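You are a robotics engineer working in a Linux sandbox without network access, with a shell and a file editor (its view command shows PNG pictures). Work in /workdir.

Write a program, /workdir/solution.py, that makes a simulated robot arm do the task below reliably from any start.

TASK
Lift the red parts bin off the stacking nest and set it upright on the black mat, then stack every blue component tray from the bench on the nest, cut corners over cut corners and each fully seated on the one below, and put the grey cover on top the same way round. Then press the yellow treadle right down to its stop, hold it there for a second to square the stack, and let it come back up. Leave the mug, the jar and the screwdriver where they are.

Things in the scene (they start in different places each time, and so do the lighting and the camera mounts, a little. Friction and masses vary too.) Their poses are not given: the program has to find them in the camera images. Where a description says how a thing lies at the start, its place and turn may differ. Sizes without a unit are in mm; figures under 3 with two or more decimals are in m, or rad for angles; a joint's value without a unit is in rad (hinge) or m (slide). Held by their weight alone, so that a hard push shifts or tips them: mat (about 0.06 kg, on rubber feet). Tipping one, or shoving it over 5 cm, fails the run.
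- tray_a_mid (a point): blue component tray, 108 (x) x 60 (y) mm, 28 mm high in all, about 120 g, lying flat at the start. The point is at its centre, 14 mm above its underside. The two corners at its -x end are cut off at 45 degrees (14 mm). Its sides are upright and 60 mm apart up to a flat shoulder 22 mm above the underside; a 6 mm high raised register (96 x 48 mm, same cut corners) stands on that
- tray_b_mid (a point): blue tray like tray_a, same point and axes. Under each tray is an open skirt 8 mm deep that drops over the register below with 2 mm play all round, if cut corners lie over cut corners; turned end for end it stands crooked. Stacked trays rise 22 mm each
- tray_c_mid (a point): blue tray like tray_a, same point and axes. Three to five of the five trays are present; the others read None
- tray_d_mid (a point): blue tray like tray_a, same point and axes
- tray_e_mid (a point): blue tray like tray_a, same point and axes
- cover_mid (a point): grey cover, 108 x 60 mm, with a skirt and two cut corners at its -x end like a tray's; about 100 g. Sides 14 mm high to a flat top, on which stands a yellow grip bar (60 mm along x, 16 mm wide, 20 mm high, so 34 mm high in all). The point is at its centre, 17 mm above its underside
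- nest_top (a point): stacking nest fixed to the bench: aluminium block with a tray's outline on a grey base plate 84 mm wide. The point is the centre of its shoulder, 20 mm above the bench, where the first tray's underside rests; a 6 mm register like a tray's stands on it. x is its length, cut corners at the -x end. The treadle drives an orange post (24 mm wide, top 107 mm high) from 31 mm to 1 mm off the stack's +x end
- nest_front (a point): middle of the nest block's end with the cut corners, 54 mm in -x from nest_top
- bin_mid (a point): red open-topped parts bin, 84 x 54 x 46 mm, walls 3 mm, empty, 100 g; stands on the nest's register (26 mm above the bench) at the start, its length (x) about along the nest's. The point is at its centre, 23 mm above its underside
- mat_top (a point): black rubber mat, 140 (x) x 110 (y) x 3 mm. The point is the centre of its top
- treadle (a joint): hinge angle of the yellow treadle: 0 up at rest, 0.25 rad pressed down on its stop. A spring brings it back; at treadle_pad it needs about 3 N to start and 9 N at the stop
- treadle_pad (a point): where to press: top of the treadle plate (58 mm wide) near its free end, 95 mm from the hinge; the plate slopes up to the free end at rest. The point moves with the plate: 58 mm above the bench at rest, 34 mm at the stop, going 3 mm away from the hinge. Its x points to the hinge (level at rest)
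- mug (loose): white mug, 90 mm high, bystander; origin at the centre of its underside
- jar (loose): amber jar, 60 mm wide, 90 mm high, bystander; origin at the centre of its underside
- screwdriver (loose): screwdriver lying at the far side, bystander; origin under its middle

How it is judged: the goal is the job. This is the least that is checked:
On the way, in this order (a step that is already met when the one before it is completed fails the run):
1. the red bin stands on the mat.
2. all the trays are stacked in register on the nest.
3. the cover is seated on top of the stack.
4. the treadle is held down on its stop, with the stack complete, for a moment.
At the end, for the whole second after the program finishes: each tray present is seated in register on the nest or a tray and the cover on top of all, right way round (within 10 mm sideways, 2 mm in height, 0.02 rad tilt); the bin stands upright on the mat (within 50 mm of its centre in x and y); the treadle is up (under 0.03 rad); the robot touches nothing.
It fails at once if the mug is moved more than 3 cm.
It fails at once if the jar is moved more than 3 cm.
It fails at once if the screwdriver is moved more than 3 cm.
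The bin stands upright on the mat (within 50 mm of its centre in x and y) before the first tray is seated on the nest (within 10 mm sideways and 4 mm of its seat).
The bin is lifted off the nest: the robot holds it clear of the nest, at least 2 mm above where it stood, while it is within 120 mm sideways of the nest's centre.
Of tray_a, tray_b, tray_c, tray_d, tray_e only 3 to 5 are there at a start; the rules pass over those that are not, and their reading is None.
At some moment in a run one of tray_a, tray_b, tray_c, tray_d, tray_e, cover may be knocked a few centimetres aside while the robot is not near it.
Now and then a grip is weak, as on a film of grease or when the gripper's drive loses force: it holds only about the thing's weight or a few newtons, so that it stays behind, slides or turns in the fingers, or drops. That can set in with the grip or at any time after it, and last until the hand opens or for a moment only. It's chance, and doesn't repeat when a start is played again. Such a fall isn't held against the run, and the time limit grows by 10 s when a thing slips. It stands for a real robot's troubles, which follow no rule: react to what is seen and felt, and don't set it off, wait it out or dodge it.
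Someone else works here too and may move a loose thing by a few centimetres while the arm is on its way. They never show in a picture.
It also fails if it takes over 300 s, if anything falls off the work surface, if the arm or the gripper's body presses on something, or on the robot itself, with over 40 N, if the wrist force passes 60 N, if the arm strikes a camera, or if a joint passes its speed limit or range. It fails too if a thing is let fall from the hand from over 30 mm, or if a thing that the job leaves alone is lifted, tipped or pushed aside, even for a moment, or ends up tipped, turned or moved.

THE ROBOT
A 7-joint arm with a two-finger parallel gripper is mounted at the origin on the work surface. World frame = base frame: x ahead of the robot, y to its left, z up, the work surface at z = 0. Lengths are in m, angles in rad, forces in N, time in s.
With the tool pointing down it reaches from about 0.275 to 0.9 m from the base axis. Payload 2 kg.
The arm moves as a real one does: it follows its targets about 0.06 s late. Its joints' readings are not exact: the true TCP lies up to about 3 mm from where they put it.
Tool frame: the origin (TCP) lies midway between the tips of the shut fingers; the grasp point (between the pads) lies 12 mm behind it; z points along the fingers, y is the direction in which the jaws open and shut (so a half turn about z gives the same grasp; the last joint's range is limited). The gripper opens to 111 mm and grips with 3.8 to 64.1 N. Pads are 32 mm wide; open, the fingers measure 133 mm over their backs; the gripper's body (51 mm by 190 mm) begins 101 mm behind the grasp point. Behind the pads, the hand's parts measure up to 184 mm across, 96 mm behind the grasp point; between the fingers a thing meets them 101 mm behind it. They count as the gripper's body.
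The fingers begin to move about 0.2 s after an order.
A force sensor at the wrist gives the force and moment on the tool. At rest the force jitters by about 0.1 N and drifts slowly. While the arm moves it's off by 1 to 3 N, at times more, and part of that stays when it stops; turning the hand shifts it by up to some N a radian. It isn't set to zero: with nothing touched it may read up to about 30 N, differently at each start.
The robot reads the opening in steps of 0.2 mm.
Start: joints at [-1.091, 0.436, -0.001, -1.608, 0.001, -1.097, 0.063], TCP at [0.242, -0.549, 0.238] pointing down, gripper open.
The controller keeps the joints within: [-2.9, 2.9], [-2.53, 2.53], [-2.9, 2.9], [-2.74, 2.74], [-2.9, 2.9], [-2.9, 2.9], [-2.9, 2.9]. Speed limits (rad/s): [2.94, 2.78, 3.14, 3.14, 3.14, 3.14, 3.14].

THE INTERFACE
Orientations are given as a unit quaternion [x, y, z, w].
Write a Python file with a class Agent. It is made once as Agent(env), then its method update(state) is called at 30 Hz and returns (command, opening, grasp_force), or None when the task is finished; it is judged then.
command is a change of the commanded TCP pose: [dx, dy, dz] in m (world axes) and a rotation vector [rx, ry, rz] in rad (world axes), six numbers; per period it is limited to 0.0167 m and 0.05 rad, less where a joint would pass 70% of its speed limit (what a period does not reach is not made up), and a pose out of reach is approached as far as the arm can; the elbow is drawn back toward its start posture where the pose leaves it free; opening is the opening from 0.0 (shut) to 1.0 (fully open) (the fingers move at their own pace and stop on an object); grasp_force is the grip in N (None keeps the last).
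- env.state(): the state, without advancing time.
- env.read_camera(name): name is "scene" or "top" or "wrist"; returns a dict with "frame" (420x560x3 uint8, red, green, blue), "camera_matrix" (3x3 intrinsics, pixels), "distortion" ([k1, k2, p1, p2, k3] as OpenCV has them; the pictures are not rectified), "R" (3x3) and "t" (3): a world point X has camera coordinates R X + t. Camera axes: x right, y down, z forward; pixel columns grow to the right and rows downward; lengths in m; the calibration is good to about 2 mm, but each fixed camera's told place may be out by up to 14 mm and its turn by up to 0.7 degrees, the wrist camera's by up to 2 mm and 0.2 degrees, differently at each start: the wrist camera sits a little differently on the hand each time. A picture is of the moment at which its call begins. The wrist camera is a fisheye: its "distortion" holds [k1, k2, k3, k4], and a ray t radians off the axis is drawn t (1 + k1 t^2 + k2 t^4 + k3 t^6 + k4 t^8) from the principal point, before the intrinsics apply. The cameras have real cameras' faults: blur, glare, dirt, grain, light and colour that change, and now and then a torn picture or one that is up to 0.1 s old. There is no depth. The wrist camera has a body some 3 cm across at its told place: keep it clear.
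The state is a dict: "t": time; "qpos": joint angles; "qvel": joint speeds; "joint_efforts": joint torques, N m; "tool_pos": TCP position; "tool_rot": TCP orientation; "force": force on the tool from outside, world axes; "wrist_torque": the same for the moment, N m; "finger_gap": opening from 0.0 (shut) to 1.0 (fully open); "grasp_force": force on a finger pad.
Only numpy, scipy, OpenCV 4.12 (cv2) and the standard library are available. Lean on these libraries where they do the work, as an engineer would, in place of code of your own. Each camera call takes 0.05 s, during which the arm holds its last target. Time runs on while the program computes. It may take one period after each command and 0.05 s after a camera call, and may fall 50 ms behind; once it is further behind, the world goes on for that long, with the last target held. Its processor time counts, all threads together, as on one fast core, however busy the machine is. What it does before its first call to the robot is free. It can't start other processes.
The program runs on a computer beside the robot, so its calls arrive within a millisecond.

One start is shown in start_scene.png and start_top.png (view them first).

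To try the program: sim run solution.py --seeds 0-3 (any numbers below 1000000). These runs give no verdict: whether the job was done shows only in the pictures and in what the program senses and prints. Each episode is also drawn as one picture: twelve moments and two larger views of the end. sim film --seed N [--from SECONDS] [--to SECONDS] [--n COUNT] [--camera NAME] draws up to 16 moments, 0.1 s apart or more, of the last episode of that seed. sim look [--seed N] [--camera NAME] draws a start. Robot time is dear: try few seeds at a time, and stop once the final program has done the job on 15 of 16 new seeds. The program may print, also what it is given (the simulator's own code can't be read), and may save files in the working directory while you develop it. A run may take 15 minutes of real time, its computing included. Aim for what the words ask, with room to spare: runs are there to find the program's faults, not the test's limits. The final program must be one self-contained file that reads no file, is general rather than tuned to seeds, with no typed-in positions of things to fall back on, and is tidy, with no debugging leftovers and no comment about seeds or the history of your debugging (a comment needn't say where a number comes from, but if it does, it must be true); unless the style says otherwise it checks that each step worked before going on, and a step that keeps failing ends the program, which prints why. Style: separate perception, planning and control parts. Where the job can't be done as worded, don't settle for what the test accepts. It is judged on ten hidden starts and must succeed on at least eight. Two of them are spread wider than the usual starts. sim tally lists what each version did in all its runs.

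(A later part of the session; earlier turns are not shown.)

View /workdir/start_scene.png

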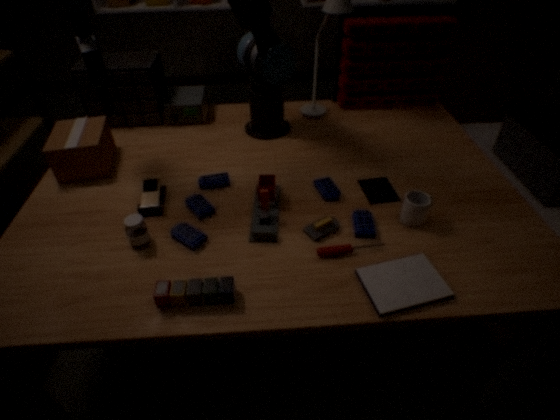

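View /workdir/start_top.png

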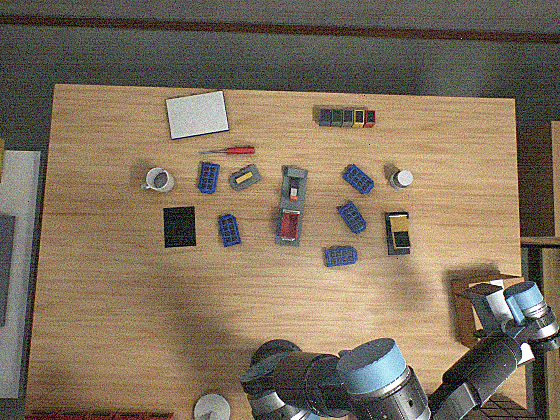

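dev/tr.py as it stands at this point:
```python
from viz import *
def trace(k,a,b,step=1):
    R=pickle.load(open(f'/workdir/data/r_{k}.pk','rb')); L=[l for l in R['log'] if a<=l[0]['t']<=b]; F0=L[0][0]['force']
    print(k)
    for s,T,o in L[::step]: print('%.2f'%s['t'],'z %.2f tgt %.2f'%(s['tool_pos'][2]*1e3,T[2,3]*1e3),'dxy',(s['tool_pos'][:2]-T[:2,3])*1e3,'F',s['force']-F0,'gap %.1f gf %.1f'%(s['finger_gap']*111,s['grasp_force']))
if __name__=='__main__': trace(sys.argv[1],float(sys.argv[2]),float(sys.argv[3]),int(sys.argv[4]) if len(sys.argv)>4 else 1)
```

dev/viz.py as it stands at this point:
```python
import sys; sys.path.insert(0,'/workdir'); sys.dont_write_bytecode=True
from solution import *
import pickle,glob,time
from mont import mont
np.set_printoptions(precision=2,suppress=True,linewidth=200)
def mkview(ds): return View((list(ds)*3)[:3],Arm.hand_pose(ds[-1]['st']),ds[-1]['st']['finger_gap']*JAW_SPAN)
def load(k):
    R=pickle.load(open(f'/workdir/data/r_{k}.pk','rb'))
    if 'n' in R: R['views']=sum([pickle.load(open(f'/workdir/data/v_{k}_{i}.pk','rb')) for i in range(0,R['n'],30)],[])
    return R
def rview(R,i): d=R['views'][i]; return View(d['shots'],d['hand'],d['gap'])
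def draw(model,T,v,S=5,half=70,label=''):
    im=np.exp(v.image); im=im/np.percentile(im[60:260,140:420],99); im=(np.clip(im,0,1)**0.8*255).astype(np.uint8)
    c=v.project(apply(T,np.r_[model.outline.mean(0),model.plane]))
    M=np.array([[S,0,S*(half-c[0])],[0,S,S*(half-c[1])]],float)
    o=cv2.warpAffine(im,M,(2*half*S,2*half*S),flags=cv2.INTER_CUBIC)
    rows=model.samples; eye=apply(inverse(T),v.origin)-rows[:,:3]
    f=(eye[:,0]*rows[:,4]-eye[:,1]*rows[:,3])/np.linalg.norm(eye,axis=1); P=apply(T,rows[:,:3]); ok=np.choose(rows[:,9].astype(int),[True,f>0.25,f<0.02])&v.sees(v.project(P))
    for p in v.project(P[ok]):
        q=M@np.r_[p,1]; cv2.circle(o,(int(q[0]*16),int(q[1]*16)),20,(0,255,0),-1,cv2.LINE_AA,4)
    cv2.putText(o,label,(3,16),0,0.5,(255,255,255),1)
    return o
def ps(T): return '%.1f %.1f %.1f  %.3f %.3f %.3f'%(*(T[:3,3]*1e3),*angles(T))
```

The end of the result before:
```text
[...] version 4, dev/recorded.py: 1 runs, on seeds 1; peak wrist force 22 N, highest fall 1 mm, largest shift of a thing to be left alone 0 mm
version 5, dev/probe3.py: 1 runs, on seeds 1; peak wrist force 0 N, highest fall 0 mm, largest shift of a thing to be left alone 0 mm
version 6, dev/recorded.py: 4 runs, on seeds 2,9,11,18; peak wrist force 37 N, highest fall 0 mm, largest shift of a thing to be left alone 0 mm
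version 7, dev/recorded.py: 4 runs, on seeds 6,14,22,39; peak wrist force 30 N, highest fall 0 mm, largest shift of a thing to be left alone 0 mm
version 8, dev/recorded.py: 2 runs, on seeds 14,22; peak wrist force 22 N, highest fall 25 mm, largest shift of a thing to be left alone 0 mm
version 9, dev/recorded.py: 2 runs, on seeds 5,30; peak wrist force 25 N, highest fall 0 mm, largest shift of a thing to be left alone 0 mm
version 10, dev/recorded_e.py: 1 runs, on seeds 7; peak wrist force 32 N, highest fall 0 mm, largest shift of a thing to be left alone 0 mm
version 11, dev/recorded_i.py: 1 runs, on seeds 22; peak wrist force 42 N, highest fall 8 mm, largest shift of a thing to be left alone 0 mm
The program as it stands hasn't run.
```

```bash
cd /workdir && tail -n 90 data/r_45093.txt; cd dev; python3 tr.py 45093 20.5 23; python3 tr.py 28939 19 21
```

```text
  43.8 v10   lower -> -0.01
  45.4 v11   fit_resting bin 585.0 -267.1 4.7  -0.080 -0.000 -0.000 s0.93
  45.4 v11 the bin stands on the mat   [nest 584.7 41.2 -2.0  0.066 -0.000 -0.000 s0.49]
  52.7 v14   detect tray 582.7 -100.1 0.4  -0.475 -0.000 -0.000 s0.97
  52.7 v14   detect tray 425.7 -141.4 -0.2  -3.107 0.000 0.000 s0.96
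  58.7 v16   held tray -0.5 -0.6 -6.6  0.002 -0.000 0.000 s0.96
  58.7 v16   route h 46 n 1
  60.8 v17   held tray -0.4 -0.5 -6.4  0.003 -0.000 -0.000 s0.98
  64.4 v17   lower -> 0.05
  66.2 v18   fit_resting tray 579.4 40.4 20.1  0.068 -0.000 -0.000 s0.94
  66.2 v18   register 0.0 -0.3 -0.9  0.000 -0.000 -0.000 s0.94 -> True
  66.2 v18 tray seated at level 1   [nest 579.4 40.7 1.0  0.067 -0.000 -0.000 s0.85]
  70.2 v19   detect tray 647.4 183.4 0.5  -1.839 -0.000 0.000 s0.96
  70.2 v19   detect tray 580.6 39.6 15.3  0.067 0.000 0.000 s0.90
  76.5 v21   held tray -0.9 -0.7 -6.4  0.003 -0.000 -0.000 s0.95
  76.5 v21   route h 51 n 1
  80.4 v22   held tray -1.0 -0.5 -6.1  0.003 -0.000 -0.000 s0.98
  80.4 v22   register 1.2 0.5 0.9  -0.002 -0.000 0.000 s0.95 -> True
  80.8 v22 INJECT drop of tray at 104 mm, z 67   [nest 579.4 40.7 1.0  0.067 -0.000 -0.000 s0.85]
  81.4 v22 could not stack the next part: it slipped out of the fingers   [nest 579.4 40.7 1.0  0.067 -0.000 -0.000 s0.85]
  84.3 v23   detect tray 580.2 39.2 22.3  0.064 -0.000 -0.000 s0.92
  84.3 v23   fit_resting tray 580.2 39.2 21.1  0.064 -0.000 -0.000 s0.90
  84.3 v23   detect tray 580.2 39.2 26.4  0.064 0.000 -0.000 s0.86
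  84.3 v23   fit_resting tray 580.2 39.2 21.1  0.064 -0.000 -0.000 s0.90
  84.3 v23   register 0.7 -1.2 1.1  -0.003 0.000 0.000 s0.90 -> True
  86.1 v24   detect tray 425.9 -141.8 0.5  -3.110 -0.000 0.000 s0.96
  92.1 v26   held tray 0.1 -0.4 -5.8  -3.141 0.000 0.000 s0.95
  92.1 v26   route h 18 n 1
  94.9 v26   lower -> 0.52
 100.7 v27   detect tray 419.4 -136.4 0.2  -2.534 -0.000 0.000 s0.96
 106.8 v29   held tray -1.0 -0.6 -7.0  0.002 -0.000 0.000 s0.93
 106.8 v29   route h 47 n 1
 111.4 v30   held tray -1.0 -0.5 -6.7  0.002 -0.000 0.000 s0.97
 111.4 v30   register -0.1 -1.1 1.0  -0.001 -0.000 0.000 s0.84 -> True
 114.8 v30   lower -> 1.02
 116.5 v31   fit_resting tray 579.4 40.4 42.5  0.067 -0.000 -0.000 s0.87
 116.5 v31   register 0.0 -0.3 -0.0  -0.001 -0.000 -0.000 s0.87 -> True
 116.5 v31 tray seated at level 2   [nest 579.4 40.7 1.0  0.067 -0.000 -0.000 s0.85]
 118.4 v32   detect tray 552.3 116.2 1.7  -0.058 -0.000 -0.000 s0.71
 124.5 v34   held tray -0.2 0.7 -12.0  -0.011 0.000 -0.000 s0.59
 124.5 v34   route h 95 n 1
 127.2 v35   held tray -0.2 0.7 -12.1  -0.013 0.000 -0.000 s0.67
 127.2 v35   register 0.8 0.5 0.7  -0.002 -0.000 0.000 s0.79 -> True
 128.3 v35 INJECT drop of tray at 3 mm, z 94   [nest 579.4 40.7 1.0  0.067 -0.000 -0.000 s0.85]
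 128.8 v35 could not stack the next part: it slipped out of the fingers   [nest 579.4 40.7 1.0  0.067 -0.000 -0.000 s0.85]
 131.7 v36   detect tray 580.5 39.3 64.5  0.081 -0.000 -0.000 s0.91
 131.7 v36   fit_resting tray 580.5 39.3 65.2  0.081 -0.000 -0.000 s0.93
 131.7 v36   detect tray 580.5 39.3 65.8  0.081 -0.000 -0.000 s0.94
 131.7 v36   fit_resting tray 580.5 39.3 65.2  0.081 -0.000 -0.000 s0.93
 132.7 v37   fit_resting tray 580.3 39.3 65.0  0.081 -0.000 -0.000 s0.90
 138.8 v39   held tray -0.3 -0.5 -6.2  0.000 -0.000 -0.000 s0.98
 138.8 v39   route h 89 n 1
 141.3 v40   held tray -0.2 -0.4 -6.1  0.001 -0.000 0.000 s0.96
 141.3 v40   register -0.0 -1.0 0.2  0.013 -0.000 -0.000 s0.94 -> True
 144.9 v40   lower -> 0.48
 146.8 v41   fit_resting tray 579.3 40.3 64.2  0.066 -0.000 -0.000 s0.94
 146.8 v41   register -0.1 -0.4 -0.3  -0.001 -0.000 -0.000 s0.94 -> True
 146.8 v41 tray seated at level 3   [nest 579.4 40.7 1.0  0.067 -0.000 -0.000 s0.85]
 158.1 v45   detect cover 405.8 240.3 0.9  -1.773 -0.000 0.000 s0.80
 163.8 v47   held cover -0.9 -0.5 -19.6  0.001 -0.015 -0.000 s0.78
 163.8 v47   route h 30 n 1
 168.0 v48   held cover -2.6 -0.6 -21.3  0.002 0.000 0.000 s0.67
 168.0 v48   register 1.2 0.5 1.2  -0.002 -0.000 0.000 s0.80 -> True
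 168.7 v48 INJECT drop of cover at 57 mm, z 122   [nest 579.4 40.7 1.0  0.067 -0.000 -0.000 s0.85]
 169.2 v48 could not stack the next part: it slipped out of the fingers   [nest 579.4 40.7 1.0  0.067 -0.000 -0.000 s0.85]
 172.0 v49   detect cover 580.4 40.6 88.3  0.069 -0.009 0.012 s0.65
 172.0 v49   fit_resting cover 580.2 40.4 88.0  0.070 -0.000 0.000 s0.65
 172.0 v49   detect cover 580.4 40.6 88.3  0.069 -0.009 0.012 s0.65
 172.0 v49   fit_resting cover 580.2 40.4 88.0  0.070 -0.000 0.000 s0.65
 172.0 v49   detect cover 580.3 40.4 88.9  0.070 -0.000 0.000 s0.67
 172.0 v49   fit_resting cover 580.2 40.4 88.1  0.070 -0.000 0.000 s0.65
 173.8 v50   fit_resting cover 580.5 40.4 89.1  0.073 -0.000 0.000 s0.67
 173.8 v50   detect cover 581.0 40.7 91.0  0.071 -0.029 0.012 s0.75
 173.8 v50   fit_resting cover 580.5 40.4 89.3  0.073 -0.000 0.000 s0.68
 175.8 v51 could not stack the next part: the cover has moved   [nest 579.4 40.7 1.0  0.067 -0.000 -0.000 s0.85]
 177.2 v52   fit_resting cover 580.7 40.4 89.6  0.073 -0.000 0.000 s0.71
 179.0 v53 could not stack the next part: the cover has moved   [nest 579.4 40.7 1.0  0.067 -0.000 -0.000 s0.85]
 180.4 v54   fit_resting cover 580.6 40.4 89.2  0.073 -0.000 0.000 s0.70
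 180.4 v54   detect cover 580.6 40.4 89.6  0.073 -0.000 0.000 s0.71
 180.4 v54   fit_resting cover 580.6 40.4 89.3  0.073 -0.000 0.000 s0.70
 182.2 v55 could not stack the next part: the cover has moved   [nest 579.4 40.7 1.0  0.067 -0.000 -0.000 s0.85]
 183.6 v56   fit_resting cover 580.6 40.5 89.6  0.074 -0.000 0.000 s0.71
 185.3 v57 could not stack the next part: the cover has moved   [nest 579.4 40.7 1.0  0.067 -0.000 -0.000 s0.85]
 186.7 v58   fit_resting cover 580.6 40.5 89.2  0.073 -0.000 0.000 s0.71
 188.5 v59 could not stack the next part: the cover has moved   [nest 579.4 40.7 1.0  0.067 -0.000 -0.000 s0.85]
 189.9 v60   fit_resting cover 580.6 40.5 89.5  0.072 -0.000 0.000 s0.72
 191.7 v61 could not stack the next part: the cover has moved   [nest 579.4 40.7 1.0  0.067 -0.000 -0.000 s0.85]
 193.1 v62   fit_resting cover 580.6 40.5 89.2  0.072 -0.000 0.000 s0.71
 194.8 v63 could not stack the next part: the cover has moved   [nest 579.4 40.7 1.0  0.067 -0.000 -0.000 s0.85]
 194.8 v63 giving up: could not stack the next part in 8 tries   [nest 579.4 40.7 1.0  0.067 -0.000 -0.000 s0.85]
45093
20.52 z 60.84 tgt 60.72 dxy [0.21 0.27] F [0. 0. 0.] gap 54.0 gf 63.0
20.55 z 60.76 tgt 60.53 dxy [0.49 0.12] F [ 0.11 -0.04 -0.1 ] gap 54.0 gf 63.0
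20.58 z 60.64 tgt 60.20 dxy [ 0.75 -0.08] F [ 0.25 -0.35 -0.15] gap 54.0 gf 63.0
20.62 z 60.47 tgt 59.74 dxy [ 0.92 -0.25] F [ 0.21 -0.57 -0.11] gap 54.0 gf 63.0
20.65 z 60.24 tgt 59.18 dxy [ 1.   -0.38] F [ 0.35 -0.33  0.02] gap 54.0 gf 63.0
20.68 z 59.88 tgt 58.56 dxy [ 1.   -0.44] F [ 0.36 -0.21  0.12] gap 54.0 gf 63.0
20.72 z 59.40 tgt 57.90 dxy [ 0.93 -0.46] F [ 0.08 -0.18  0.02] gap 54.0 gf 63.0
20.75 z 58.78 tgt 57.24 dxy [ 0.81 -0.44] F [-0.25  0.05 -0.07] gap 54.0 gf 63.0
20.78 z 58.07 tgt 56.59 dxy [ 0.66 -0.41] F [ 0.05 -0.46 -0.18] gap 54.0 gf 63.0
20.82 z 57.30 tgt 55.93 dxy [ 0.5  -0.37] F [-0.05 -0.49 -0.52] gap 54.0 gf 63.0
20.85 z 56.52 tgt 55.28 dxy [ 0.35 -0.33] F [ 0.03 -0.31 -0.42] gap 54.0 gf 63.0
20.88 z 55.74 tgt 54.62 dxy [ 0.22 -0.3 ] F [-0.35 -0.17 -0.2 ] gap 54.0 gf 63.0
20.92 z 54.98 tgt 53.96 dxy [ 0.13 -0.27] F [ 0.02 -0.26 -0.21] gap 54.0 gf 63.0
20.95 z 54.24 tgt 53.31 dxy [ 0.06 -0.24] F [-0.16 -0.13 -0.03] gap 54.0 gf 63.0
20.98 z 53.54 tgt 52.65 dxy [ 0.02 -0.21] F [-0.03 -0.41 -0.13] gap 54.0 gf 63.0
21.02 z 52.85 tgt 51.99 dxy [-0.01 -0.19] F [ 0.08 -0.37 -0.14] gap 54.0 gf 63.0
21.05 z 52.19 tgt 51.34 dxy [-0.03 -0.16] F [-0.1  -0.37 -0.45] gap 54.0 gf 63.0
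21.08 z 51.54 tgt 50.68 dxy [-0.03 -0.14] F [-0.   -0.38 -0.45] gap 54.0 gf 63.0
21.12 z 50.90 tgt 50.02 dxy [-0.03 -0.12] F [ 0.08 -0.39 -0.36] gap 54.0 gf 63.0
21.15 z 50.26 tgt 49.37 dxy [-0.03 -0.1 ] F [ 0.02 -0.05 -0.08] gap 54.0 gf 63.0
21.18 z 49.62 tgt 48.71 dxy [-0.02 -0.08] F [ 0.22 -0.3  -0.23] gap 54.0 gf 63.0
21.22 z 48.97 tgt 48.05 dxy [-0.02 -0.07] F [ 0.26 -0.3  -0.02] gap 54.0 gf 63.0
21.25 z 48.33 tgt 47.40 dxy [-0.02 -0.06] F [-0.13 -0.24 -0.06] gap 54.0 gf 63.0
21.28 z 47.68 tgt 46.74 dxy [-0.02 -0.06] F [ 0.14 -0.22 -0.21] gap 54.0 gf 63.0
21.32 z 47.02 tgt 46.08 dxy [-0.02 -0.05] F [ 0.06 -0.22 -0.12] gap 54.0 gf 63.0
21.35 z 46.36 tgt 45.43 dxy [-0.03 -0.05] F [ 0.05 -0.42 -0.2 ] gap 54.0 gf 63.0
21.38 z 45.71 tgt 44.77 dxy [-0.03 -0.05] F [ 0.14 -0.28  0.13] gap 54.0 gf 63.0
21.42 z 45.05 tgt 44.12 dxy [-0.04 -0.05] F [-0.18 -0.11 -0.2 ] gap 54.0 gf 63.0
21.45 z 44.39 tgt 43.46 dxy [-0.04 -0.05] F [-0.08 -0.34  0.03] gap 54.0 gf 63.0
21.48 z 43.73 tgt 42.80 dxy [-0.04 -0.05] F [ 0.15 -0.33 -0.03] gap 54.0 gf 63.0
21.52 z 43.07 tgt 42.15 dxy [-0.05 -0.05] F [-0.13 -0.3  -0.17] gap 54.0 gf 63.0
21.55 z 42.41 tgt 41.49 dxy [-0.05 -0.05] F [-0.06 -0.3  -0.17] gap 54.0 gf 63.0
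21.58 z 41.75 tgt 40.83 dxy [-0.05 -0.05] F [ 0.1  -0.35 -0.15] gap 54.0 gf 63.0
21.62 z 41.10 tgt 40.18 dxy [-0.05 -0.05] F [-0.   -0.06  0.06] gap 54.0 gf 63.0
21.65 z 40.44 tgt 39.52 dxy [-0.05 -0.05] F [-0.08 -0.36 -0.06] gap 54.0 gf 63.0
21.68 z 39.78 tgt 38.86 dxy [-0.05 -0.05] F [ 0.02 -0.24 -0.18] gap 54.0 gf 63.0
21.72 z 39.13 tgt 38.21 dxy [-0.05 -0.05] F [-0.07 -0.18  0.03] gap 54.0 gf 63.0
21.75 z 38.47 tgt 37.55 dxy [-0.05 -0.05] F [ 0.1  -0.37  0.18] gap 54.0 gf 63.0
21.78 z 37.82 tgt 36.89 dxy [-0.05 -0.05] F [ 0.33 -0.51  0.03] gap 54.0 gf 63.0
21.82 z 37.16 tgt 36.24 dxy [-0.05 -0.05] F [ 0.07 -0.33 -0.06] gap 54.0 gf 63.0
21.85 z 36.50 tgt 35.58 dxy [-0.05 -0.05] F [-0.07 -0.49 -0.05] gap 54.0 gf 63.0
21.88 z 35.85 tgt 34.92 dxy [-0.05 -0.05] F [ 0.18 -0.37  0.1 ] gap 54.0 gf 63.0
21.92 z 35.19 tgt 34.27 dxy [-0.05 -0.05] F [ 0.34 -0.37 -0.08] gap 54.0 gf 63.0
21.95 z 34.53 tgt 33.61 dxy [-0.05 -0.05] F [ 0.18 -0.13 -0.13] gap 54.0 gf 63.0
21.98 z 33.88 tgt 32.96 dxy [-0.05 -0.05] F [ 0.12 -0.15 -0.38] gap 54.0 gf 63.0
22.02 z 33.22 tgt 32.30 dxy [-0.05 -0.05] F [-0.11 -0.28  0.07] gap 54.0 gf 63.0
22.05 z 32.77 tgt 31.64 dxy [-0.09 -0.06] F [-5.04  2.46 41.46] gap 54.0 gf 63.0
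22.08 z 32.67 tgt 32.96 dxy [-0.1  -0.09] F [-6.07  6.49 59.99] gap 54.0 gf 63.0
22.12 z 32.69 tgt 32.96 dxy [-0.01 -0.33] F [-1.6   1.99 15.03] gap 54.2 gf 34.6
22.15 z 32.76 tgt 32.96 dxy [-0.03 -0.35] F [-0.8   1.11  7.09] gap 54.2 gf 34.5
22.18 z 32.76 tgt 32.96 dxy [-0.06 -0.3 ] F [-0.01  0.04  8.26] gap 54.2 gf 34.5
22.22 z 32.73 tgt 32.96 dxy [-0.04 -0.3 ] F [-0.38  0.19 11.7 ] gap 54.2 gf 34.5
22.25 z 32.70 tgt 32.96 dxy [-0.02 -0.3 ] F [-0.79  0.44 14.54] gap 54.2 gf 34.6
22.28 z 32.69 tgt 32.96 dxy [-0.  -0.3] F [-1.32  0.75 16.14] gap 54.2 gf 34.6
22.32 z 32.56 tgt 32.96 dxy [ 0.03 -0.27] F [-0.35 -0.45  0.75] gap 57.5 gf 0.0
22.35 z 32.44 tgt 32.96 dxy [-0.05 -0.2 ] F [ 0.02 -0.37  0.79] gap 63.9 gf 0.0
22.38 z 32.33 tgt 32.96 dxy [-0.26 -0.14] F [ 0.16 -0.1   0.96] gap 70.1 gf 0.0
22.42 z 32.22 tgt 32.96 dxy [-0.49 -0.11] F [-0.02 -0.28  0.76] gap 73.0 gf 0.0
22.45 z 32.17 tgt 32.96 dxy [-0.62 -0.11] F [-0.22 -0.04  0.6 ] gap 74.6 gf 0.0
22.48 z 32.18 tgt 32.96 dxy [-0.66 -0.1 ] F [-0.2  -0.08  0.75] gap 75.3 gf 0.0
22.52 z 32.24 tgt 32.96 dxy [-0.64 -0.11] F [-0.06 -0.12  0.96] gap 75.7 gf 0.0
22.55 z 32.33 tgt 32.96 dxy [-0.53 -0.12] F [-0.   -0.35  0.86] gap 75.9 gf 0.0
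22.58 z 32.44 tgt 32.96 dxy [-0.41 -0.13] F [ 0.07 -0.02  0.97] gap 75.9 gf 0.0
22.62 z 32.56 tgt 32.96 dxy [-0.32 -0.12] F [-0.12 -0.16  1.06] gap 75.9 gf 0.0
22.65 z 32.66 tgt 33.03 dxy [-0.24 -0.11] F [ 0.2  -0.11  0.81] gap 75.9 gf 0.0
22.68 z 32.77 tgt 33.26 dxy [-0.19 -0.1 ] F [ 0.13 -0.24  0.59] gap 76.1 gf 0.0
22.72 z 32.93 tgt 33.72 dxy [-0.09 -0.11] F [ 0.13 -0.17  0.72] gap 76.1 gf 0.0
22.75 z 33.20 tgt 34.49 dxy [ 0.09 -0.15] F [ 0.2  -0.25  0.57] gap 76.1 gf 0.0
22.78 z 33.66 tgt 35.56 dxy [ 0.04 -0.19] F [ 0.2  -0.45  0.53] gap 76.1 gf 0.0
22.82 z 34.37 tgt 36.94 dxy [-0.34 -0.18] F [ 0.12 -0.34  0.75] gap 76.1 gf 0.0
22.85 z 35.37 tgt 38.63 dxy [-0.92 -0.1 ] F [-0.43 -0.7   0.97] gap 76.1 gf 0.0
22.88 z 36.75 tgt 40.62 dxy [-1.35  0.04] F [-0.4  -0.2   0.89] gap 76.1 gf 0.0
22.92 z 38.57 tgt 42.92 dxy [-1.51  0.11] F [-0.29 -0.2   0.52] gap 76.1 gf 0.0
22.95 z 40.81 tgt 45.53 dxy [-1.44  0.08] F [ 0.   -0.39  0.71] gap 76.1 gf 0.0
22.98 z 43.45 tgt 48.37 dxy [-1.23 -0.02] F [ 0.   -0.39  0.75] gap 76.1 gf 0.0
28939
19.02 z 34.44 tgt 33.49 dxy [-0.07 -0.17] F [0. 0. 0.] gap 83.7 gf 64.0
19.05 z 33.77 tgt 32.83 dxy [-0.06 -0.16] F [-0.19 -0.23 -0.01] gap 83.7 gf 64.0
19.08 z 33.11 tgt 32.17 dxy [-0.06 -0.15] F [ 0.08 -0.34  0.18] gap 83.7 gf 64.0
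19.12 z 32.45 tgt 31.51 dxy [-0.06 -0.14] F [ 0.23 -0.23  0.19] gap 83.7 gf 64.0
19.15 z 31.79 tgt 30.85 dxy [-0.06 -0.13] F [ 0.29 -0.39  0.23] gap 83.7 gf 64.0
19.18 z 31.13 tgt 30.20 dxy [-0.06 -0.13] F [ 0.18 -0.38  0.07] gap 83.7 gf 64.0
19.22 z 30.47 tgt 29.54 dxy [-0.06 -0.12] F [ 0.28 -0.4   0.25] gap 83.7 gf 64.0
19.25 z 29.81 tgt 28.88 dxy [-0.06 -0.11] F [-0.06 -0.32  0.59] gap 83.7 gf 64.0
19.28 z 29.15 tgt 28.25 dxy [-0.06 -0.1 ] F [-0.15 -0.28  0.21] gap 83.7 gf 64.0
19.32 z 28.50 tgt 27.69 dxy [-0.06 -0.09] F [-0.1  -0.31  0.25] gap 83.7 gf 64.0
19.35 z 27.88 tgt 27.23 dxy [-0.09 -0.09] F [-0.03  0.09  0.25] gap 83.7 gf 64.0
19.38 z 27.32 tgt 26.90 dxy [-0.14 -0.09] F [-0.12 -0.24  0.12] gap 83.7 gf 64.0
19.42 z 26.85 tgt 26.71 dxy [-0.2 -0.1] F [-0.22 -0.21  0.22] gap 83.7 gf 64.0
19.45 z 26.52 tgt 26.61 dxy [-0.27 -0.09] F [-0.27 -0.2   0.11] gap 83.7 gf 64.0
19.48 z 26.32 tgt 26.57 dxy [-0.32 -0.07] F [-0.28 -0.18  0.06] gap 83.7 gf 64.0
19.52 z 26.23 tgt 26.57 dxy [-0.36 -0.03] F [-0.23 -0.06  0.05] gap 83.7 gf 64.0
19.55 z 26.23 tgt 26.57 dxy [-0.37  0.02] F [ 0.01 -0.09  0.34] gap 83.7 gf 64.0
19.58 z 26.22 tgt 26.57 dxy [-0.39  0.06] F [-0.1  -0.22  0.38] gap 83.7 gf 64.0
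19.62 z 26.22 tgt 26.56 dxy [-0.4   0.11] F [-0.19 -0.16  0.3 ] gap 83.7 gf 64.0
19.65 z 26.21 tgt 26.51 dxy [-0.42  0.16] F [-0.25  0.06  0.21] gap 83.7 gf 64.0
19.68 z 26.22 tgt 26.41 dxy [-0.45  0.16] F [-0.14 -0.    0.21] gap 83.7 gf 64.0
19.72 z 26.24 tgt 26.25 dxy [-0.47  0.13] F [-0.17 -0.15  0.38] gap 83.7 gf 64.0
19.75 z 26.25 tgt 26.02 dxy [-0.43  0.08] F [-0.19 -0.13  0.37] gap 83.7 gf 64.0
19.78 z 26.23 tgt 25.75 dxy [-0.3   0.03] F [-0.27 -0.16  0.25] gap 83.7 gf 64.0
19.82 z 26.11 tgt 25.44 dxy [-0.16  0.  ] F [-0.09 -0.06  0.45] gap 83.7 gf 64.0
19.85 z 25.90 tgt 25.11 dxy [-0.05 -0.  ] F [-0.08 -0.03  0.33] gap 83.7 gf 64.0
19.88 z 25.60 tgt 24.79 dxy [0.02 0.  ] F [-0.09  0.25  0.35] gap 83.7 gf 64.0
19.92 z 25.24 tgt 24.47 dxy [0.05 0.01] F [-0.21  0.13  0.31] gap 83.7 gf 64.0
19.95 z 24.85 tgt 24.14 dxy [0.05 0.02] F [-0.32 -0.05  0.49] gap 83.7 gf 64.0
19.98 z 24.44 tgt 23.82 dxy [0.04 0.03] F [-0.35 -0.14  0.36] gap 83.7 gf 64.0
20.02 z 24.04 tgt 23.49 dxy [0.04 0.03] F [-0.25 -0.14  0.36] gap 83.7 gf 64.0
20.05 z 23.72 tgt 23.17 dxy [0.03 0.02] F [-4.34  1.31 26.02] gap 83.7 gf 64.0
20.08 z 23.64 tgt 23.82 dxy [ 0.   -0.01] F [-8.05  5.56 52.87] gap 83.7 gf 64.0
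20.12 z 23.67 tgt 23.82 dxy [ 0.05 -0.06] F [-3.62  3.74 21.61] gap 83.7 gf 35.0
20.15 z 23.70 tgt 23.82 dxy [ 0.06 -0.04] F [-1.92  1.99 12.14] gap 83.7 gf 35.0
20.18 z 23.71 tgt 23.82 dxy [ 0.06 -0.03] F [-1.06  0.66  9.4 ] gap 83.7 gf 35.0
20.22 z 23.72 tgt 23.82 dxy [ 0.06 -0.03] F [-0.42  0.47  6.89] gap 83.7 gf 35.0
20.25 z 23.72 tgt 23.82 dxy [ 0.06 -0.03] F [-0.15  0.23  4.96] gap 83.7 gf 35.0
20.28 z 23.73 tgt 23.82 dxy [ 0.06 -0.02] F [0.2  0.03 3.58] gap 83.7 gf 35.0
20.32 z 23.71 tgt 23.82 dxy [-0.05 -0.03] F [-0.79  0.04  1.22] gap 87.0 gf 0.0
20.35 z 23.73 tgt 23.82 dxy [-0.03 -0.02] F [0.1  0.07 1.37] gap 93.6 gf 0.0
20.38 z 23.74 tgt 23.82 dxy [-0.05 -0.03] F [-0.   -0.06  1.35] gap 99.6 gf 0.0
20.42 z 23.75 tgt 23.82 dxy [-0.1  -0.05] F [-0.43  0.04  1.3 ] gap 102.7 gf 0.0
20.45 z 23.76 tgt 23.82 dxy [-0.1  -0.07] F [-0.13 -0.17  1.38] gap 104.2 gf 0.0
20.48 z 23.78 tgt 23.82 dxy [-0.13 -0.08] F [-0.38 -0.06  1.46] gap 105.0 gf 0.0
20.52 z 23.79 tgt 23.82 dxy [-0.16 -0.1 ] F [-0.23 -0.01  1.5 ] gap 105.4 gf 0.0
20.55 z 23.80 tgt 23.82 dxy [-0.17 -0.1 ] F [-0.15 -0.16  1.27] gap 105.6 gf 0.0
20.58 z 23.82 tgt 23.82 dxy [-0.15 -0.1 ] F [-0.22 -0.12  1.34] gap 105.6 gf 0.0
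20.62 z 23.83 tgt 23.82 dxy [-0.09 -0.1 ] F [-0.21 -0.25  1.4 ] gap 105.6 gf 0.0
20.65 z 23.83 tgt 23.89 dxy [-0.03 -0.1 ] F [-0.12 -0.01  1.43] gap 105.6 gf 0.0
20.68 z 23.84 tgt 24.12 dxy [-0.04 -0.09] F [-0.22 -0.1   1.5 ] gap 105.8 gf 0.0
20.72 z 23.89 tgt 24.58 dxy [-0.12 -0.09] F [-0.19 -0.09  1.24] gap 105.8 gf 0.0
20.75 z 23.97 tgt 25.35 dxy [-0.34 -0.12] F [-0.01 -0.    1.37] gap 105.8 gf 0.0
20.78 z 24.21 tgt 26.42 dxy [-0.66 -0.17] F [-0.11 -0.21  1.21] gap 105.8 gf 0.0
20.82 z 24.77 tgt 27.80 dxy [-1.   -0.19] F [-0.08  0.03  1.25] gap 105.8 gf 0.0
20.85 z 25.74 tgt 29.49 dxy [-1.28 -0.19] F [0.02 0.01 1.09] gap 105.8 gf 0.0
20.88 z 27.16 tgt 31.48 dxy [-1.43 -0.16] F [-0.37  0.07  0.94] gap 105.8 gf 0.0
20.92 z 29.05 tgt 33.78 dxy [-1.45 -0.15] F [-0.4   0.13  1.06] gap 105.8 gf 0.0
20.95 z 31.36 tgt 36.39 dxy [-1.34 -0.17] F [-0.1  -0.23  1.11] gap 105.8 gf 0.0
20.98 z 34.07 tgt 39.23 dxy [-1.15 -0.19] F [-0.2  -0.08  1.05] gap 105.8 gf 0.0
```

```bash
cd /workdir/dev && cat > pk.py <<'E'
from viz import *
for k in sys.argv[1:]:
    R=pickle.load(open(f'/workdir/data/r_{k}.pk','rb')); L=R['log']
    F=np.array([l[0]['force'] for l in L]); t=np.array([l[0]['t'] for l in L]); z=np.array([l[0]['tool_pos'][2] for l in L])*1e3
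    d=np.linalg.norm(F-np.median(F,0),axis=1); out=[]
    while d.max()>18:
        i=d.argmax(); out.append('t%.0f F%.0f v%.0f g%.0f gap%.0f'%(t[i],d[i],(z[i-6]-z[i-3])/(t[i-3]-t[i-6]),L[i-3][0]['grasp_force'],L[i][0]['finger_gap']*111)); d[max(i-40,0):i+40]=0
    print(k,' | '.join(out))
E
python3 pk.py 45093 28939 24374 23192 125488 54887
cat > t14.py <<'E'
from viz import *
R=load(45093); ims=[]
T=pose(.5806,.0404,.0892,0.073)
for i in (50,51,53):
    v=rview(R,i); print(ps(v.hand))
    a=fit(COVER,T,[v],LEVEL); b=fit_either_way(COVER,T,[v],LEVEL); print(i,ps(a.pose),a.score,'|',ps(b.pose),b.score)
    ims+= [draw(COVER,T,v,S=3,half=100,label=str(i)),draw(COVER,b.pose,v,S=3,half=100)]
cv2.imwrite('/tmp/a.png',np.vstack([np.hstack(ims[0::2]),np.hstack(ims[1::2])])[...,::-1])
E
python3 t14.py
```

View /tmp/a.png

```text
45093 t22 F60 v20 g63 gap54 | t95 F34 v9 g35 gap60
28939 t20 F53 v12 g64 gap84 | t40 F28 v13 g35 gap54 | t135 F24 v11 g35 gap60 | t163 F21 v0 g10 gap0 | t115 F20 v12 g35 gap60 | t164 F20 v0 g9 gap0 | t60 F19 v10 g35 gap108
24374 t45 F32 v9 g35 gap60 | t82 F29 v14 g35 gap60 | t100 F23 v9 g35 gap60 | t138 F23 v12 g35 gap60 | t166 F21 v0 g10 gap0 | t168 F20 v0 g9 gap0 | t155 F19 v9 g35 gap16
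23192 t105 F21 v11 g35 gap60 | t66 F20 v9 g35 gap60 | t141 F19 v0 g9 gap0
125488 t41 F40 v10 g35 gap54 | t25 F33 v13 g35 gap54 | t89 F26 v10 g35 gap60 | t206 F20 v10 g35 gap16 | t162 F20 v10 g35 gap60 | t218 F20 v-0 g8 gap0 | t67 F20 v9 g35 gap54 | t181 F19 v9 g35 gap60 | t145 F19 v10 g35 gap60 | t115 F18 v6 g64 gap60 | t216 F18 v4 g5 gap0
54887 t88 F22 v10 g35 gap60 | t141 F21 v0 g10 gap0
511.3 20.5 147.1  0.070 -0.000 -0.000
50 580.5 40.4 89.2  0.073 -0.000 0.000 0.675694795830809 | 580.5 40.4 89.2  0.073 -0.000 0.000 0.675694795830809
580.2 40.3 143.2  0.073 0.000 -0.000
51 589.3 42.7 102.3  0.102 -0.000 0.000 0.49025172177108167 | 589.3 42.7 102.3  0.102 -0.000 0.000 0.49025172177108167
580.4 40.3 143.5  0.073 0.000 -0.000
53 589.7 43.3 103.2  0.087 -0.000 0.000 0.43528803522849036 | 589.7 43.3 103.2  0.087 -0.000 0.000 0.43528803522849036
```

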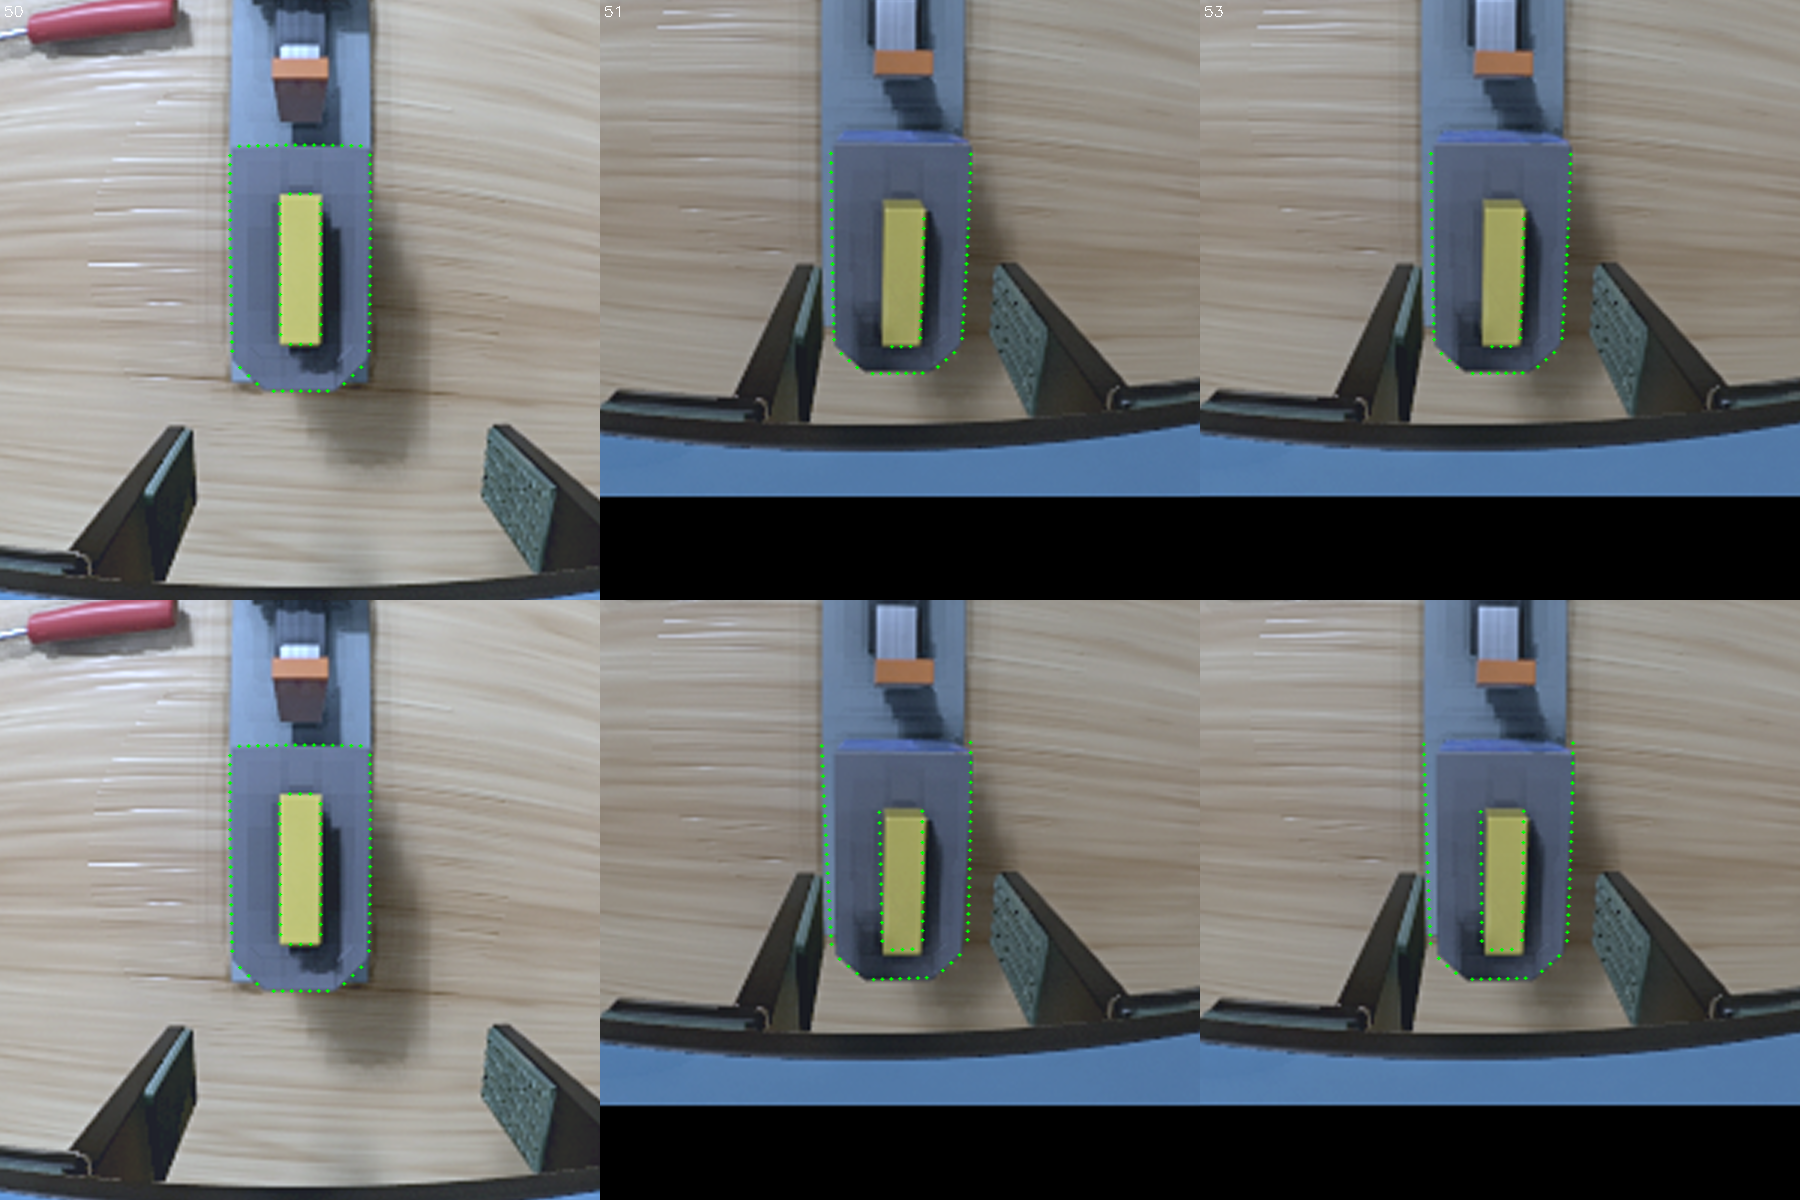

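```bash
cd /workdir/dev && grep -h -A1 "fit_resting cover" ../data/r_2*.txt ../data/old/*.txt | grep -v '^--' | head -40
cat > t14.py <<'E'
from viz import *
def cm(oc,bar_lines):
    bar = box(-30, 30, 8)
    m = Model("cover", CUT_OUTLINE, 34, 22).prism(CUT_OUTLINE, 0, 14, oc)
    return m.lines([bar],34,np.array([0.6,0.6,-0.8])) if bar_lines else m.prism(bar, 14, 34, YELLOWER)
M={'now':COVER,'any':cm(ANY,0),'dark':cm(BLUER+0.5*DARKER,0),'barl':cm(BLUER,1),'anybarl':cm(ANY,1)}
R=load(45093)
T=pose(.5806,.0404,.0892,0.073)
for i in (50,51,53,55,57):
    v=rview(R,i)
    for n,m in M.items():
        a=fit(m,T,[v],LEVEL); b=fit(m,T,[v],LEVEL,(2,1.5,1.5));c=fit(m,T,[v],FLAT); print(i,n,ps(a.pose),'%.2f'%a.score,'|',ps(b.pose),'%.2f'%b.score,'|',ps(c.pose),'%.2f'%c.score)
E
python3 t14.py
```

```text
 132.2 v38   fit_resting cover 511.7 -16.4 109.3  -0.064 -0.000 -0.000 s0.71
 132.2 v38   register 0.1 0.5 1.8  -0.011 -0.000 -0.000 s0.71 -> True
 147.3 v41   fit_resting cover 511.2 -16.2 108.3  -0.066 -0.000 -0.000 s0.69
 147.3 v41   register -0.5 0.2 -1.0  -0.002 0.000 -0.000 s0.69 -> True
 157.8 v43   fit_resting cover 498.2 -61.1 129.5  -0.098 -0.000 0.000 s0.71
 157.8 v43   register 0.2 -0.5 -0.1  -0.002 -0.000 0.000 s0.71 -> True
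 173.1 v46   fit_resting cover 498.2 -61.2 129.3  -0.101 -0.000 0.000 s0.69
 173.1 v46   register 0.0 -0.1 -0.2  -0.002 0.000 0.000 s0.69 -> True
 155.2 v39   fit_resting cover 549.2 -12.1 89.5  0.066 -0.000 0.000 s0.77
 155.2 v39   register 0.2 -0.2 1.9  -0.001 -0.000 0.000 s0.77 -> True
 169.8 v42   fit_resting cover 549.0 -12.4 89.8  0.065 -0.000 -0.000 s0.72
 169.8 v42   register -0.2 -0.3 0.3  -0.000 -0.000 -0.000 s0.72 -> True
 208.7 v54   fit_resting cover 517.0 26.0 109.5  0.096 -0.000 -0.000 s0.72
 208.7 v54   register 0.9 0.4 0.7  -0.006 -0.000 -0.000 s0.72 -> True
 223.9 v57   fit_resting cover 516.7 26.0 109.2  0.097 -0.000 -0.000 s0.69
 223.9 v57   register -0.3 0.1 -0.3  0.000 -0.000 0.000 s0.69 -> True
 132.6 v39   fit_resting cover 556.4 -1.6 90.1  0.016 -0.000 -0.000 s0.77
 132.6 v39   register 0.7 -0.0 1.4  0.001 -0.000 -0.000 s0.77 -> True
 147.5 v42   fit_resting cover 556.9 -2.5 91.4  0.017 -0.022 -0.032 s0.82
 147.5 v42   register 0.5 -0.9 1.2  0.001 -0.022 -0.032 s0.82 -> True
 176.7 v51   fit_resting cover 550.9 25.0 131.8  0.116 -0.000 0.000 s0.82
 176.7 v51   register 1.0 0.4 0.5  -0.008 -0.000 0.000 s0.82 -> True
 192.2 v54   fit_resting cover 550.5 24.8 132.2  0.117 -0.000 -0.000 s0.83
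 192.2 v54   register -0.4 -0.2 0.4  0.001 -0.000 -0.000 s0.83 -> True
50 now 580.5 40.4 89.2  0.073 -0.000 0.000 0.68 | 580.5 40.4 89.2  0.073 -0.000 0.000 0.68 | 580.6 40.4 89.2  0.073 -0.000 0.000 0.68
50 any 580.3 40.4 88.9  0.076 -0.000 0.000 0.81 | 580.2 40.4 88.9  0.076 -0.000 0.000 0.81 | 580.2 40.4 89.1  0.076 -0.000 0.000 0.81
50 dark 580.3 40.2 88.8  0.071 -0.000 -0.000 0.68 | 580.3 40.2 88.8  0.071 -0.000 -0.000 0.68 | 580.3 40.2 89.1  0.071 -0.000 -0.000 0.70
50 barl 580.5 40.4 89.1  0.073 -0.000 0.000 0.72 | 580.5 40.4 89.1  0.073 -0.000 0.000 0.72 | 580.6 40.4 89.2  0.073 -0.000 0.000 0.73
50 anybarl 580.3 40.4 88.7  0.075 -0.000 0.000 0.86 | 580.3 40.4 88.7  0.075 -0.000 0.000 0.86 | 580.3 40.4 89.0  0.075 -0.000 0.000 0.86
51 now 589.3 42.7 102.3  0.102 -0.000 0.000 0.49 | 581.0 39.8 88.0  0.068 -0.000 0.000 0.62 | 581.4 39.9 89.0  0.068 -0.000 0.000 0.61
51 any 580.9 40.2 88.8  0.064 -0.000 0.000 0.71 | 580.9 40.2 88.8  0.064 -0.000 0.000 0.71 | 581.1 40.2 89.1  0.064 -0.000 0.000 0.71
51 dark 581.8 40.1 90.0  0.068 -0.000 0.000 0.75 | 581.8 40.1 90.0  0.068 -0.000 0.000 0.75 | 581.5 40.0 89.4  0.068 -0.000 0.000 0.75
51 barl 584.3 40.9 94.4  0.070 0.000 0.000 0.59 | 580.5 39.9 86.7  0.067 -0.000 -0.000 0.61 | 581.4 40.2 88.9  0.068 -0.000 -0.000 0.62
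51 anybarl 580.3 40.1 87.2  0.064 -0.000 -0.000 0.81 | 580.3 40.1 87.2  0.064 -0.000 -0.000 0.81 | 580.9 40.2 88.7  0.064 -0.000 -0.000 0.80
53 now 589.7 43.3 103.2  0.087 -0.000 0.000 0.44 | 581.0 39.8 88.4  0.068 -0.000 0.000 0.60 | 581.3 39.9 89.1  0.068 -0.000 0.000 0.60
53 any 580.9 40.1 88.7  0.064 -0.000 0.000 0.71 | 580.9 40.1 88.7  0.064 -0.000 0.000 0.71 | 581.0 40.2 89.1  0.064 -0.000 0.000 0.70
53 dark 581.9 40.1 90.3  0.069 -0.000 0.000 0.73 | 581.9 40.1 90.3  0.068 -0.000 0.000 0.73 | 581.5 40.0 89.4  0.068 -0.000 0.000 0.74
53 barl 584.2 40.8 94.5  0.070 0.000 0.000 0.59 | 580.3 39.9 86.5  0.067 -0.000 -0.000 0.62 | 581.1 40.1 88.5  0.068 -0.000 -0.000 0.64
53 anybarl 580.1 40.0 87.0  0.064 -0.000 -0.000 0.81 | 580.2 40.0 87.0  0.064 -0.000 -0.000 0.81 | 580.7 40.2 88.5  0.064 -0.000 -0.000 0.80
55 now 589.9 43.5 103.3  0.082 -0.000 0.000 0.43 | 580.9 39.8 88.1  0.067 -0.000 0.000 0.60 | 581.4 39.9 89.0  0.067 -0.000 0.000 0.59
55 any 580.8 40.1 88.6  0.064 -0.000 0.000 0.70 | 580.8 40.1 88.6  0.064 -0.000 0.000 0.70 | 581.1 40.2 89.1  0.064 0.000 0.000 0.69
55 dark 581.9 40.1 90.2  0.068 -0.000 0.000 0.73 | 581.9 40.1 90.2  0.068 -0.000 0.000 0.73 | 581.5 40.0 89.4  0.068 -0.000 0.000 0.74
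55 barl 584.2 40.8 94.3  0.070 0.000 0.000 0.58 | 580.5 39.9 86.7  0.067 -0.000 -0.000 0.61 | 581.1 40.1 88.5  0.067 -0.000 -0.000 0.63
55 anybarl 580.3 40.1 87.2  0.064 -0.000 0.000 0.80 | 580.3 40.1 87.2  0.064 -0.000 0.000 0.80 | 580.8 40.2 88.6  0.064 -0.000 -0.000 0.80
57 now 589.9 43.6 103.5  0.081 -0.000 0.000 0.43 | 581.0 39.8 88.3  0.066 -0.000 0.000 0.59 | 581.4 39.9 89.1  0.066 -0.000 0.000 0.59
57 any 580.9 40.2 88.8  0.065 -0.000 0.000 0.69 | 580.9 40.2 88.8  0.065 -0.000 0.000 0.69 | 581.1 40.2 89.1  0.065 -0.000 0.000 0.69
57 dark 582.0 40.1 90.5  0.068 -0.000 0.000 0.72 | 582.0 40.1 90.5  0.067 -0.000 0.000 0.72 | 581.6 40.0 89.5  0.067 -0.000 0.000 0.73
57 barl 584.2 40.8 94.4  0.069 0.000 0.000 0.58 | 580.5 39.9 86.8  0.066 -0.000 -0.000 0.61 | 581.1 40.1 88.5  0.066 -0.000 -0.000 0.63
57 anybarl 580.3 40.1 87.4  0.064 -0.000 0.000 0.80 | 580.3 40.1 87.4  0.064 -0.000 0.000 0.80 | 580.8 40.2 88.7  0.064 -0.000 0.000 0.80
```

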